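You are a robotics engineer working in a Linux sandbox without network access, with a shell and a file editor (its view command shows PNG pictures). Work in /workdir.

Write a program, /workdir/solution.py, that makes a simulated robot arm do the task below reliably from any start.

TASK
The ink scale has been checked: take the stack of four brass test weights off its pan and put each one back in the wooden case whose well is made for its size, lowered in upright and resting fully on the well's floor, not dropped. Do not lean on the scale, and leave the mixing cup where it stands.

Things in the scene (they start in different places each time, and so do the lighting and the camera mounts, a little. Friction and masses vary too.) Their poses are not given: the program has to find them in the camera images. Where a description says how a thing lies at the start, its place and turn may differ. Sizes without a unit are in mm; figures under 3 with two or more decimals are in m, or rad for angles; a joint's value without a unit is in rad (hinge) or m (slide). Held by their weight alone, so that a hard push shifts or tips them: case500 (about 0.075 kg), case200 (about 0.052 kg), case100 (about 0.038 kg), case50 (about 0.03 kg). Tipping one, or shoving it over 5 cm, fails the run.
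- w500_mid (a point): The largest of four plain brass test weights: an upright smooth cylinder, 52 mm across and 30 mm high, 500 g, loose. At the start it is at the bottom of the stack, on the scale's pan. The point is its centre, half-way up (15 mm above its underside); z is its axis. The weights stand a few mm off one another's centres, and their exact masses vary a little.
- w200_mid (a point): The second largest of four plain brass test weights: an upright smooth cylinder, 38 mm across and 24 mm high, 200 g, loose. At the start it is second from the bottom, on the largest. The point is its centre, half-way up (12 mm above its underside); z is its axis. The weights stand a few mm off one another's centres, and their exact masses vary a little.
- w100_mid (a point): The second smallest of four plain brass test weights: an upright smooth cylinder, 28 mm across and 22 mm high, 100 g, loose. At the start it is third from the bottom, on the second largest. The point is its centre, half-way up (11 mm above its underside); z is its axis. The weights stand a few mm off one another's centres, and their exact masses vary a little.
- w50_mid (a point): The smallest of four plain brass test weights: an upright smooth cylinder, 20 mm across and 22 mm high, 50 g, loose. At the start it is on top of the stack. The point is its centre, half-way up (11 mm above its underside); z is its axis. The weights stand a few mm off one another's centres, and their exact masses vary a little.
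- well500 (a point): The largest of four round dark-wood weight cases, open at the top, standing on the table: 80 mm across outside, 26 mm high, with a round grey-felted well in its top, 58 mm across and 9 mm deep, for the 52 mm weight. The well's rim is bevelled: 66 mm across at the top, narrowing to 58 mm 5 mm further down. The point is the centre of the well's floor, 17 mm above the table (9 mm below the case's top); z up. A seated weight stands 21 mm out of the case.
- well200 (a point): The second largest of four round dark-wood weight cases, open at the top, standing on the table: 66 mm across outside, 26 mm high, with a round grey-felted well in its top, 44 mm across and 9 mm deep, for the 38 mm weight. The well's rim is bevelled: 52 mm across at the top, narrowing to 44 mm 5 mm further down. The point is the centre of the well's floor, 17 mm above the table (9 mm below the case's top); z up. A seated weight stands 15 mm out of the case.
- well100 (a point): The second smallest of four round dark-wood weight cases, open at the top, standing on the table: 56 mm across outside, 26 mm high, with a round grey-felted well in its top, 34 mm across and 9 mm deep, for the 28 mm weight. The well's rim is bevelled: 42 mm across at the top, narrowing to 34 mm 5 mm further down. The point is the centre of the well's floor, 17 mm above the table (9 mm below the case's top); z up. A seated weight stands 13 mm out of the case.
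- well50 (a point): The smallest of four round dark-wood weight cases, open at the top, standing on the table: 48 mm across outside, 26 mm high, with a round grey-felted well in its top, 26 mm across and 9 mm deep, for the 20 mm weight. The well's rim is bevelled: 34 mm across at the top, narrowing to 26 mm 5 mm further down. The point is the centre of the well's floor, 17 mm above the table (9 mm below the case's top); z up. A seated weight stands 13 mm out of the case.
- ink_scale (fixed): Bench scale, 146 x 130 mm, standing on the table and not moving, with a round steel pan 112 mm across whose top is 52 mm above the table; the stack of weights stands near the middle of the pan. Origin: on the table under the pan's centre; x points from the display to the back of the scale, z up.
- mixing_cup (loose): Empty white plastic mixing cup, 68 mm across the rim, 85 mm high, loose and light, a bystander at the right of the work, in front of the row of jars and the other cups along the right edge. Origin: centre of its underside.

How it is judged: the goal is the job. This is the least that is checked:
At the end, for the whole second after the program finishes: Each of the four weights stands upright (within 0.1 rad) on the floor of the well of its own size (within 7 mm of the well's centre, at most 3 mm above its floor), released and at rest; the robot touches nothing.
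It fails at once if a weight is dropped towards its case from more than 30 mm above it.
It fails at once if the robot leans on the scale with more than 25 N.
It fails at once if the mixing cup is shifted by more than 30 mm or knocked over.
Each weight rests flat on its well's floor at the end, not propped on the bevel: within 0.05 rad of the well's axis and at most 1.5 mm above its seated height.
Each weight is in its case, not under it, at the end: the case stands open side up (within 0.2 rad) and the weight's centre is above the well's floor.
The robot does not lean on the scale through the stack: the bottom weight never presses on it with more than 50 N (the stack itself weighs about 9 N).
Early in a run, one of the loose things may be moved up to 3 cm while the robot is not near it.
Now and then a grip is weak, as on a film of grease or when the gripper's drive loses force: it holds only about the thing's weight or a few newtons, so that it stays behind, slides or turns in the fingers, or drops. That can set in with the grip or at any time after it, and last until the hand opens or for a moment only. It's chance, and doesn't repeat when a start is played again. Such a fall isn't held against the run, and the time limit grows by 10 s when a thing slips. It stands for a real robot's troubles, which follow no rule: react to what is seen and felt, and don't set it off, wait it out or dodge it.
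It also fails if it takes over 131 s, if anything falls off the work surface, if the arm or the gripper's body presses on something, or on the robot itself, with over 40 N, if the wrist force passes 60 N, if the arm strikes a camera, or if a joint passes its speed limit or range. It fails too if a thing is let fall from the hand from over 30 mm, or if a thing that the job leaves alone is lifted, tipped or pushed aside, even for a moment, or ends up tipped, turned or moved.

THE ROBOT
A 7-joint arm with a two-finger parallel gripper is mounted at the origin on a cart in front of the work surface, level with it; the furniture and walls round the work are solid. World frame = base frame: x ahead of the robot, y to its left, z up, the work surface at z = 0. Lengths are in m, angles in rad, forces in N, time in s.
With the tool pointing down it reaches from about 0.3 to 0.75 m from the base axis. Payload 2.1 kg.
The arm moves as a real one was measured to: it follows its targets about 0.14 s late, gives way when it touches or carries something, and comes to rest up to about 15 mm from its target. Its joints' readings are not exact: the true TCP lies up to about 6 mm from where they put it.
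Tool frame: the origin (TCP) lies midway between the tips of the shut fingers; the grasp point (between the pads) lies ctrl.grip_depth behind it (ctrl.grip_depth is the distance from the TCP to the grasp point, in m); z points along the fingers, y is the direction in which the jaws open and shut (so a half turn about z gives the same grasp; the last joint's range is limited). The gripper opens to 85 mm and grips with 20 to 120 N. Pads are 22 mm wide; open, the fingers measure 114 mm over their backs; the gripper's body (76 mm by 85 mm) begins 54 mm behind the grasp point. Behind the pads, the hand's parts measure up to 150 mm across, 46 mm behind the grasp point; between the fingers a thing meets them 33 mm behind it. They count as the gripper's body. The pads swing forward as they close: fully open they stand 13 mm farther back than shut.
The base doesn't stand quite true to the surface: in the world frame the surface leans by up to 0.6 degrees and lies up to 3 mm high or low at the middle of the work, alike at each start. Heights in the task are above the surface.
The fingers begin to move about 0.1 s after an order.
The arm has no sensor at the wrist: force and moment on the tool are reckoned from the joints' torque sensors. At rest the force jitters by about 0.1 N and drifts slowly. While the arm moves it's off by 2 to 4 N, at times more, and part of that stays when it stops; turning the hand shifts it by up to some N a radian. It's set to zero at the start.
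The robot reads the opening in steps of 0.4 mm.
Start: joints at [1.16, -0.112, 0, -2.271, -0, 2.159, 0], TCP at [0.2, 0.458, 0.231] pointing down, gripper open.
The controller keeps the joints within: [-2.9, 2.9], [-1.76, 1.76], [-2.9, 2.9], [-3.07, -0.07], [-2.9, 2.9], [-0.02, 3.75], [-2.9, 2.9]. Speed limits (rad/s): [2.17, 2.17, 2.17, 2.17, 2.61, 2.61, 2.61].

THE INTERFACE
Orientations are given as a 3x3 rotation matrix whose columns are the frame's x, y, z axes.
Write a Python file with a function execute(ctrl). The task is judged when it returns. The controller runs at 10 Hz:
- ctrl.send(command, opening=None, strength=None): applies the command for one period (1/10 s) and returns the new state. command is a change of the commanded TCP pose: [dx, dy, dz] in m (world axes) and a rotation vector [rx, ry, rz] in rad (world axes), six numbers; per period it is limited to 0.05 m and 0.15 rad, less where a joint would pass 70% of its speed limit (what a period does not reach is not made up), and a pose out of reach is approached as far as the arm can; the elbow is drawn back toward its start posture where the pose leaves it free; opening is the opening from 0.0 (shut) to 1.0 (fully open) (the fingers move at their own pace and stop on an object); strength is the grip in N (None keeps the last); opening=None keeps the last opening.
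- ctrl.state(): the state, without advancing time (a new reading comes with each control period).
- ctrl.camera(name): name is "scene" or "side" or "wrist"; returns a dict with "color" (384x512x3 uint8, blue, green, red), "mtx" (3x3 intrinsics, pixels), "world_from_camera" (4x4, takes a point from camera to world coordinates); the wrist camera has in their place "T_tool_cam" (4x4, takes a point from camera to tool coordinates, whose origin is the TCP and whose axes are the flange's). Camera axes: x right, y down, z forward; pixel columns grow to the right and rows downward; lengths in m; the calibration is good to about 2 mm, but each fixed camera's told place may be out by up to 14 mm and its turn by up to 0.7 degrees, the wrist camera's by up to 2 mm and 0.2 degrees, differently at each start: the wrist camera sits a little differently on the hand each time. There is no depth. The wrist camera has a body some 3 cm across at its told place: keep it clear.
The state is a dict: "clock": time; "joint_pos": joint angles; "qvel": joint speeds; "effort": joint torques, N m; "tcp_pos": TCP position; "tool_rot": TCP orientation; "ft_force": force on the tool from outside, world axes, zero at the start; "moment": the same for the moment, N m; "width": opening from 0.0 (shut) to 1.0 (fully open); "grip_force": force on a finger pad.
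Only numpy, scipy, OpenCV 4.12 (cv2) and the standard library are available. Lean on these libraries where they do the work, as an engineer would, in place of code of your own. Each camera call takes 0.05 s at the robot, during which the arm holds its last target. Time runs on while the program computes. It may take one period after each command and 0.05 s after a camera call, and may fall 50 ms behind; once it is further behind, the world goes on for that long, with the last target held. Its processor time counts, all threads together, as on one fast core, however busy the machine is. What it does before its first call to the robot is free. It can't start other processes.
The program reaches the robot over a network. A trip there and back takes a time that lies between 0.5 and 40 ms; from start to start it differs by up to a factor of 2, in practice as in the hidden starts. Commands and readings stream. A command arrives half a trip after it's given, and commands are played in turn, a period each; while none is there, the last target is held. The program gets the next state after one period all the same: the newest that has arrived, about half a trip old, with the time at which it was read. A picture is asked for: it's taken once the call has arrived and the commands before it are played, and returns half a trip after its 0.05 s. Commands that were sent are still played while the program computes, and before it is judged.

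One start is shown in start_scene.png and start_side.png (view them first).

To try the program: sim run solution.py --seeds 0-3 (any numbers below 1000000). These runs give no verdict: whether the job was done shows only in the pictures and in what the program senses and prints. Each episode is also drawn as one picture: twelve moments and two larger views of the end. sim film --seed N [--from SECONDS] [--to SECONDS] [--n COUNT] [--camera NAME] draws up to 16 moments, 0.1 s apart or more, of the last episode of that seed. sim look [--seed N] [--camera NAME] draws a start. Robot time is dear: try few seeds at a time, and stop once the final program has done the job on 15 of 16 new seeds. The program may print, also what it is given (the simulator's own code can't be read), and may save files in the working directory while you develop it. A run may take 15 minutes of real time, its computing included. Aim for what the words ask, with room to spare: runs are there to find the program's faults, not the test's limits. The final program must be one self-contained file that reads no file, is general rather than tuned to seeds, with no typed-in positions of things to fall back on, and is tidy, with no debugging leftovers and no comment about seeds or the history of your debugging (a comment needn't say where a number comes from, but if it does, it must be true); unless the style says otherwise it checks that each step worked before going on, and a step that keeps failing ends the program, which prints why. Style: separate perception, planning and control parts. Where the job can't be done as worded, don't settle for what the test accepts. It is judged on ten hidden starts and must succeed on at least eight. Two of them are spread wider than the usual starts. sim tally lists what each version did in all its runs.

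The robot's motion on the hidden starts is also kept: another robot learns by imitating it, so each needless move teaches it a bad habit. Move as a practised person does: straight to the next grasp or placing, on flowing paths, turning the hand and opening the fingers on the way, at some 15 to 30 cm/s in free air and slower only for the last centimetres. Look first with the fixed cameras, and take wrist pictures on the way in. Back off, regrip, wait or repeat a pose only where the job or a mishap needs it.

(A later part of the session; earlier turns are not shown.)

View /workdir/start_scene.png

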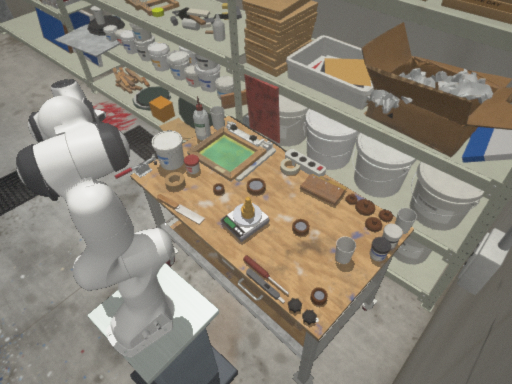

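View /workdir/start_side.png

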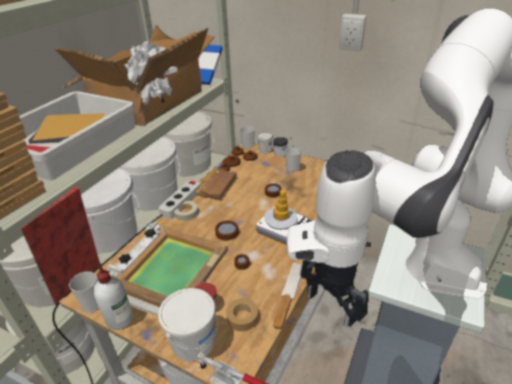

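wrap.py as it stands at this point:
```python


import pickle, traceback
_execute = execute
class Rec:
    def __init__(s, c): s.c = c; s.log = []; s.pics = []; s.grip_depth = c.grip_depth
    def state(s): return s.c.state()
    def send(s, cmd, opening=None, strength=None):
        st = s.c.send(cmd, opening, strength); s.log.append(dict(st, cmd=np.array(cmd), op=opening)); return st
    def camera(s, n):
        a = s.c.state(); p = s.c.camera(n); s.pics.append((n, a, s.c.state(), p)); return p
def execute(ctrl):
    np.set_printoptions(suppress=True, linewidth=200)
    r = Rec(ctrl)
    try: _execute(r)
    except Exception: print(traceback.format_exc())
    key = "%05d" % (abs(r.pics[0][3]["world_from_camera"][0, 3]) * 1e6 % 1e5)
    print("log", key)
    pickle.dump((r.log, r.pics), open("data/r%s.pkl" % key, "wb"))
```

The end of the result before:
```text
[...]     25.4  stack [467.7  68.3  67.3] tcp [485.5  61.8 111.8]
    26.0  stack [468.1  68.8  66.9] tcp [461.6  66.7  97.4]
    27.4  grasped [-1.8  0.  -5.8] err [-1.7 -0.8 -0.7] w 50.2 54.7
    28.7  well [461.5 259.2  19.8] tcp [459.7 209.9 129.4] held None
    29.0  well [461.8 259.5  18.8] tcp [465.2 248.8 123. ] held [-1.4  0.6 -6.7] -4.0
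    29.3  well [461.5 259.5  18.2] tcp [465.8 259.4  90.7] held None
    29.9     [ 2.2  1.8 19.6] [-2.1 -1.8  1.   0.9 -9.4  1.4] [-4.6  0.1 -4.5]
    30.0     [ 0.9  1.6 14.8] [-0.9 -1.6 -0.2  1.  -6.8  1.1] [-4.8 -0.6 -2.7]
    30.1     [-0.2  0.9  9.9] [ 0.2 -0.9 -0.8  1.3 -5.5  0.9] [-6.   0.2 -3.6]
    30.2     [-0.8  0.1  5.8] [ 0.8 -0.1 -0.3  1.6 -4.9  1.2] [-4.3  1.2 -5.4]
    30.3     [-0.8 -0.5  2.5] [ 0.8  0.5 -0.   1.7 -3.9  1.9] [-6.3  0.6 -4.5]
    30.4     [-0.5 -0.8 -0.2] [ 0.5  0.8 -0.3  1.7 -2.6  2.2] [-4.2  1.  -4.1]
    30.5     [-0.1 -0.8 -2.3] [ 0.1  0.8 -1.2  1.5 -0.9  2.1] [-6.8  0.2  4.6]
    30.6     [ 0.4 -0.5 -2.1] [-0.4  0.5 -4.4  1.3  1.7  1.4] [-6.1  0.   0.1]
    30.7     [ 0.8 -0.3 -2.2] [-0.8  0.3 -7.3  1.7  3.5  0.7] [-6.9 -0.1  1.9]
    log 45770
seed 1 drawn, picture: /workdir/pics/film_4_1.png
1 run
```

View /workdir/pics/film_4_1.png

```bash
cd /workdir; cat > show.py <<'E'
import pickle,numpy as np,cv2,sys
log,pics=pickle.load(open('data/r%s.pkl'%sys.argv[1],'rb'))
t0,t1=map(float,sys.argv[2:4]) if len(sys.argv)>2 else (0.3,999)
full=len(sys.argv)>4
ims=[cv2.putText(p['color'].copy() if full else p['color'][80:380,60:380].copy(),'%.1f'%a['clock'],(5,20),0,.6,(0,255,0)) for n,a,b,p in pics if t0<=a['clock']<=t1]
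n=4 if full else 6
while len(ims)%n: ims.append(ims[0]*0)
cv2.imwrite('v.png',np.vstack([np.hstack(ims[i:i+n]) for i in range(0,len(ims),n)]))
E
cat > lg.py <<'E'
import pickle,numpy as np,sys
np.set_printoptions(precision=1,suppress=True,linewidth=200)
log,pics=pickle.load(open('data/r%s.pkl'%sys.argv[1],'rb'))
t0,t1=map(float,sys.argv[2:4])
c=pics[0][1]['tcp_pos'].copy()
for s in log:
    c+=s['cmd'][:3]
    if t0<=s['clock']<=t1: print('%.2f'%s['clock'],c*1e3,s['tcp_pos']*1e3,s['ft_force'],'w %.1f g %.1f'%(s['width']*85,s['grip_force']),s['op'] and round(s['op']*85))
E
python3 show.py 45770; python3 lg.py 45770 3 11
```

View /workdir/v.png

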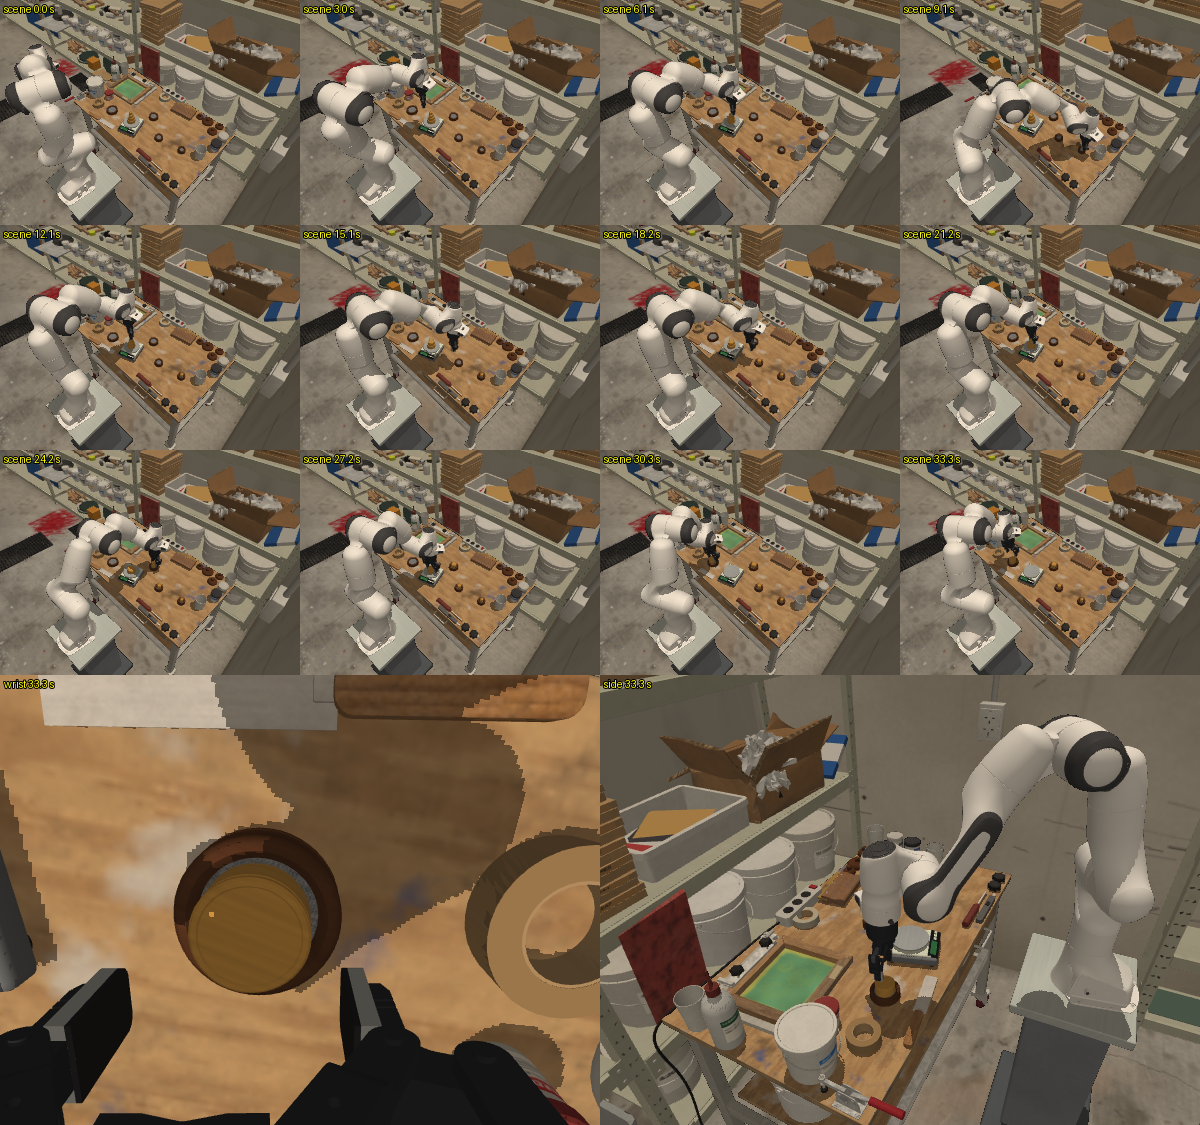

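```text
3.02 [454.9  74.3 204.8] [433.2  88.4 226.4] [-8.2  4.3  2.4] w 44.1 g 0.0 44
3.12 [461.6  68.6 191.5] [441.8  78.5 214.1] [-8.6  4.2  0.8] w 44.1 g 0.0 44
3.27 [465.9  65.5 181.5] [451.4  67.4 193.4] [-8.7  3.9  0.7] w 44.1 g 0.0 44
3.38 [467.6  65.  175.7] [456.1  63.6 182.8] [-8.6  4.3  0.6] w 44.1 g 0.0 44
3.48 [468.9  65.8 170.2] [459.4  61.8 174.9] [-8.1  4.8  1.2] w 44.1 g 0.0 44
3.58 [470.5  67.1 163.7] [461.7  61.6 169.2] [-8.1  4.6  1.5] w 44.1 g 0.0 44
3.67 [471.6  68.4 157. ] [463.4  62.7 164.5] [-9.7  3.8  0.4] w 44.1 g 0.0 44
3.83 [472.   69.4 150.8] [465.4  64.7 157.8] [-9.1  4.6 -0.6] w 44.1 g 0.0 44
3.92 [471.4  69.7 145.7] [466.6  65.7 153.6] [-8.1  4.   2.1] w 44.1 g 0.0 44
4.03 [470.5  69.7 142.4] [467.6  66.4 149.2] [-10.2   3.9   0.5] w 44.1 g 0.0 44
4.12 [469.5  69.5 140.9] [468.2  66.6 145.2] [-8.6  3.6  0.3] w 44.1 g 0.0 44
4.22 [468.3  69.3 140.2] [468.3  66.5 142.4] [-8.7  3.8  0.1] w 44.1 g 0.0 44
4.33 [467.   69.1 139.6] [467.9  66.2 141. ] [-9.5  4.7  0.8] w 44.1 g 0.0 44
4.42 [465.8  69.  139.3] [467.2  66.  140. ] [-9.6  3.7  0.2] w 44.1 g 0.0 44
4.53 [464.7  68.9 139.2] [466.6  65.8 139.1] [-8.7  3.7 -0.2] w 44.1 g 0.0 44
4.62 [463.9  68.9 139.4] [465.9  65.7 138.2] [-8.8  3.6  0.9] w 44.1 g 0.0 44
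4.72 [463.3  68.9 139.9] [465.3  65.8 137.6] [-8.8  4.3  0.5] w 44.1 g 0.0 44
4.83 [462.8  68.9 140.5] [465.   65.8 137.2] [-8.2  4.6  1.3] w 44.1 g 0.0 44
4.92 [462.5  68.9 141.3] [464.9  65.9 137.1] [-8.4  4.   1.5] w 44.1 g 0.0 44
5.03 [462.2  68.8 142.1] [464.9  66.  137.1] [-8.1  3.9  1.5] w 44.1 g 0.0 44
5.12 [461.8  68.8 142.9] [464.9  66.  137.2] [-8.1  4.   1.8] w 44.1 g 0.0 44
5.22 [461.5  68.7 143.7] [464.9  66.  137.2] [-8.1  4.3  1.9] w 44.1 g 0.0 0.0
5.33 [461.2  68.7 144.5] [464.9  66.  137.2] [-8.2  4.4  1.9] w 30.8 g 0.0 0.0
5.42 [460.8  68.6 145.3] [465.1  66.  137.5] [-7.4  4.2  1.7] w 17.9 g 48.7 0.0
5.53 [460.4  68.5 145.9] [465.2  66.1 138.3] [-8.7  3.9  0.5] w 17.9 g 48.8 0.0
5.62 [460.   68.4 149.5] [465.2  66.1 138.7] [-9.5  3.9 -0. ] w 17.9 g 48.8 0.0
5.72 [460.   66.2 155.5] [465.7  66.  140. ] [-9.1  4.2 -0.6] w 17.9 g 48.8 0.0
5.83 [460.7  59.7 161.8] [466.9  64.9 143.3] [-8.9  4.6 -2. ] w 17.9 g 48.8 0.0
5.92 [461.9  49.2 165.6] [467.3  60.9 148. ] [-9.7  6.6 -1.4] w 17.9 g 48.8 0.0
6.03 [463.9  34.8 166.2] [467.4  53.  153.1] [-8.   5.1 -0.9] w 17.9 g 48.8 0.0
6.12 [467.2  16.8 166.8] [468.1  40.6 156.7] [-9.3  6.3 -0.6] w 17.9 g 48.8 0.0
6.22 [471.4  -4.2 167. ] [469.2  23.6 158.1] [-9.1  6.1 -1. ] w 18.3 g 36.4 0.0
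6.33 [476.5 -27.8 166.8] [470.6   3.  159.2] [-9.1  5.9 -1.3] w 18.6 g 28.1 0.0
6.42 [482.4 -53.4 166.3] [472.5 -20.1 161.7] [-8.9  6.4 -1.4] w 18.6 g 27.9 0.0
6.53 [488.8 -80.5 165.1] [475.6 -45.1 164.6] [-8.8  5.3 -0.4] w 18.6 g 27.9 0.0
6.62 [ 495.6 -108.4  163. ] [479.9 -71.7 166.2] [-8.7  4.6  0.9] w 18.6 g 27.9 0.0
6.72 [ 502.5 -136.5  160.4] [485.2 -98.7 165.8] [-8.2  4.7 -0.7] w 18.6 g 27.9 0.0
6.83 [ 509.2 -164.1  157.9] [ 491.2 -126.   163.8] [-9.9  5.7 -0.6] w 18.6 g 27.9 0.0
6.92 [ 515.6 -190.5  156. ] [ 497.6 -153.2  160.8] [-7.5  5.3 -0.6] w 18.6 g 27.9 0.0
7.03 [ 521.6 -215.2  155. ] [ 504.  -179.8  157.8] [-8.8  4.7 -0.5] w 18.6 g 27.9 0.0
7.12 [ 526.9 -237.6  150.2] [ 510.3 -204.9  155.1] [-9.3  3.5  0.3] w 18.6 g 27.9 0.0
7.28 [ 531.6 -257.1  139.3] [ 518.1 -235.9  149.4] [-8.4  4.6  0.5] w 18.6 g 27.9 0.0
7.38 [ 535.5 -273.3  123.3] [ 521.9 -251.2  142.6] [-8.   4.   1.4] w 18.6 g 27.9 0.0
7.47 [ 538.6 -285.9  105. ] [ 523.7 -265.1  131.5] [-9.1  4.4  0.8] w 18.6 g 27.9 0.0
7.58 [ 541.2 -294.4   87.4] [ 525.9 -277.9  116. ] [-8.9  3.9  1.7] w 18.6 g 27.9 0.0
7.73 [ 542.9 -300.8   73.9] [ 529.1 -292.4   88.6] [-8.3  4.1  0.1] w 18.6 g 27.9 0.0
7.83 [ 543.4 -306.3   66.6] [ 531.4 -297.6   75.1] [-9.1  4.4 -0.6] w 18.6 g 27.9 0.0
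7.98 [ 543.3 -311.2   64.7] [ 533.7 -303.6   62.6] [-7.6  4.1  0.8] w 18.6 g 27.9 0.0
8.08 [ 542.8 -313.7   61.8] [ 534.7 -307.2   60. ] [-8.9  5.2  0.4] w 18.6 g 27.9 0.0
8.18 [ 542.2 -314.3   57.8] [ 535.1 -310.4   59.3] [-8.3  4.5  0.6] w 18.6 g 27.9 0.0
8.28 [ 541.2 -314.9   53.1] [ 535.4 -312.3   58.2] [-9.7  4.2  0.8] w 18.6 g 27.9 0.0
8.38 [ 540.2 -315.4   48.2] [ 535.8 -313.5   55.6] [-9.1  4.8  0.9] w 18.6 g 27.9 0.0
8.48 [ 538.9 -315.5   41.5] [ 536.2 -314.2   51.3] [-8.5  4.2  1.8] w 18.6 g 27.9 0.0
8.58 [ 537.6 -315.5   37.2] [ 536.4 -314.5   45.4] [-8.9  3.8  0.2] w 18.6 g 27.9 0.0
8.68 [ 536.2 -315.3   34.2] [ 536.1 -314.6   39.3] [-8.6  3.4  0.3] w 18.6 g 27.9 0.0
8.78 [ 534.9 -315.1   31.2] [ 535.5 -314.5   34.2] [-8.5  5.3  0.4] w 18.6 g 27.9 0.0
8.88 [ 533.8 -314.9   28.2] [ 535.7 -314.6   32.5] [-10.6   4.5   6.8] w 18.6 g 27.8 0.0
8.98 [ 532.6 -314.7   25.2] [ 536.2 -315.1   32.5] [-10.5   4.7   6. ] w 18.6 g 27.6 0.0
9.08 [ 531.2 -314.3   22.2] [ 536.7 -315.6   32.3] [-9.7  4.   8.6] w 18.6 g 28.3 0.0
9.18 [ 529.7 -313.8   22.2] [ 537.2 -316.    32.1] [-10.2   4.   10.6] w 18.6 g 28.1 36
9.28 [ 528.1 -313.2   22.2] [ 538.2 -315.1   31.5] [-9.   5.3  6.1] w 31.9 g 4.0 36
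9.38 [ 526.1 -312.8   22.2] [ 538.4 -314.5   30.7] [-9.4  4.5  9.2] w 36.1 g 5.7 36
9.48 [ 524.1 -312.6   24.9] [ 538.1 -314.7   30.6] [-7.9  3.9  8.1] w 36.1 g 5.1 36
9.58 [ 522.2 -312.4   32.3] [ 537.3 -314.9   30.8] [-8.   5.   5.7] w 36.1 g 3.7 36
9.68 [ 520.5 -312.1   46.9] [ 535.5 -315.2   31.6] [-6.9  4.3  0.8] w 36.1 g 0.6 36
9.78 [ 519.4 -311.6   66.6] [ 532.2 -315.4   34.6] [-9.8  3.2 -2.1] w 36.1 g 0.0 36
9.88 [ 518.8 -309.1   88.7] [ 530.2 -315.3   45.3] [-9.   3.9 -2.9] w 36.1 g 0.0 36
9.98 [ 518.2 -302.4  110.5] [ 529.9 -314.2   64.8] [-9.   3.2 -2.4] w 36.1 g 0.0 36
10.08 [ 516.9 -291.7  129.8] [ 530.7 -310.2   89.4] [-7.8  2.7 -0.9] w 36.1 g 0.0 36
10.18 [ 514.4 -277.3  144.4] [ 530.7 -302.   113.8] [-7.5  3.2 -0.6] w 36.1 g 0.0 36
10.28 [ 511.  -259.6  153.1] [ 529.3 -289.5  133.7] [-8.5  2.7  0.5] w 36.1 g 0.0 36
10.38 [ 506.9 -238.8  155.1] [ 526.7 -272.5  146.5] [-9.4  2.8  1.3] w 36.1 g 0.0 52
10.48 [ 502.3 -215.3  155.5] [ 522.8 -251.2  151.6] [-8.   2.5  2.4] w 49.0 g 0.0 52
10.58 [ 497.5 -189.8  156.4] [ 517.  -226.1  151.6] [-8.2  3.  -0.1] w 52.1 g 0.0 52
10.68 [ 492.9 -162.8  158.2] [ 511.4 -199.3  150.3] [-8.6  1.9 -0.2] w 52.1 g 0.0 52
10.78 [ 488.3 -134.9  160.3] [ 506.8 -171.5  150. ] [-6.4  2.3  0.1] w 52.1 g 0.0 52
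10.88 [ 483.6 -106.6  162.5] [ 502.3 -142.6  151.3] [-7.1  1.6 -0.7] w 52.1 g 0.0 52
10.98 [478.9 -78.7 164.3] [ 497.3 -113.1  153.7] [-8.2  2.  -0.2] w 52.1 g 0.0 52
```

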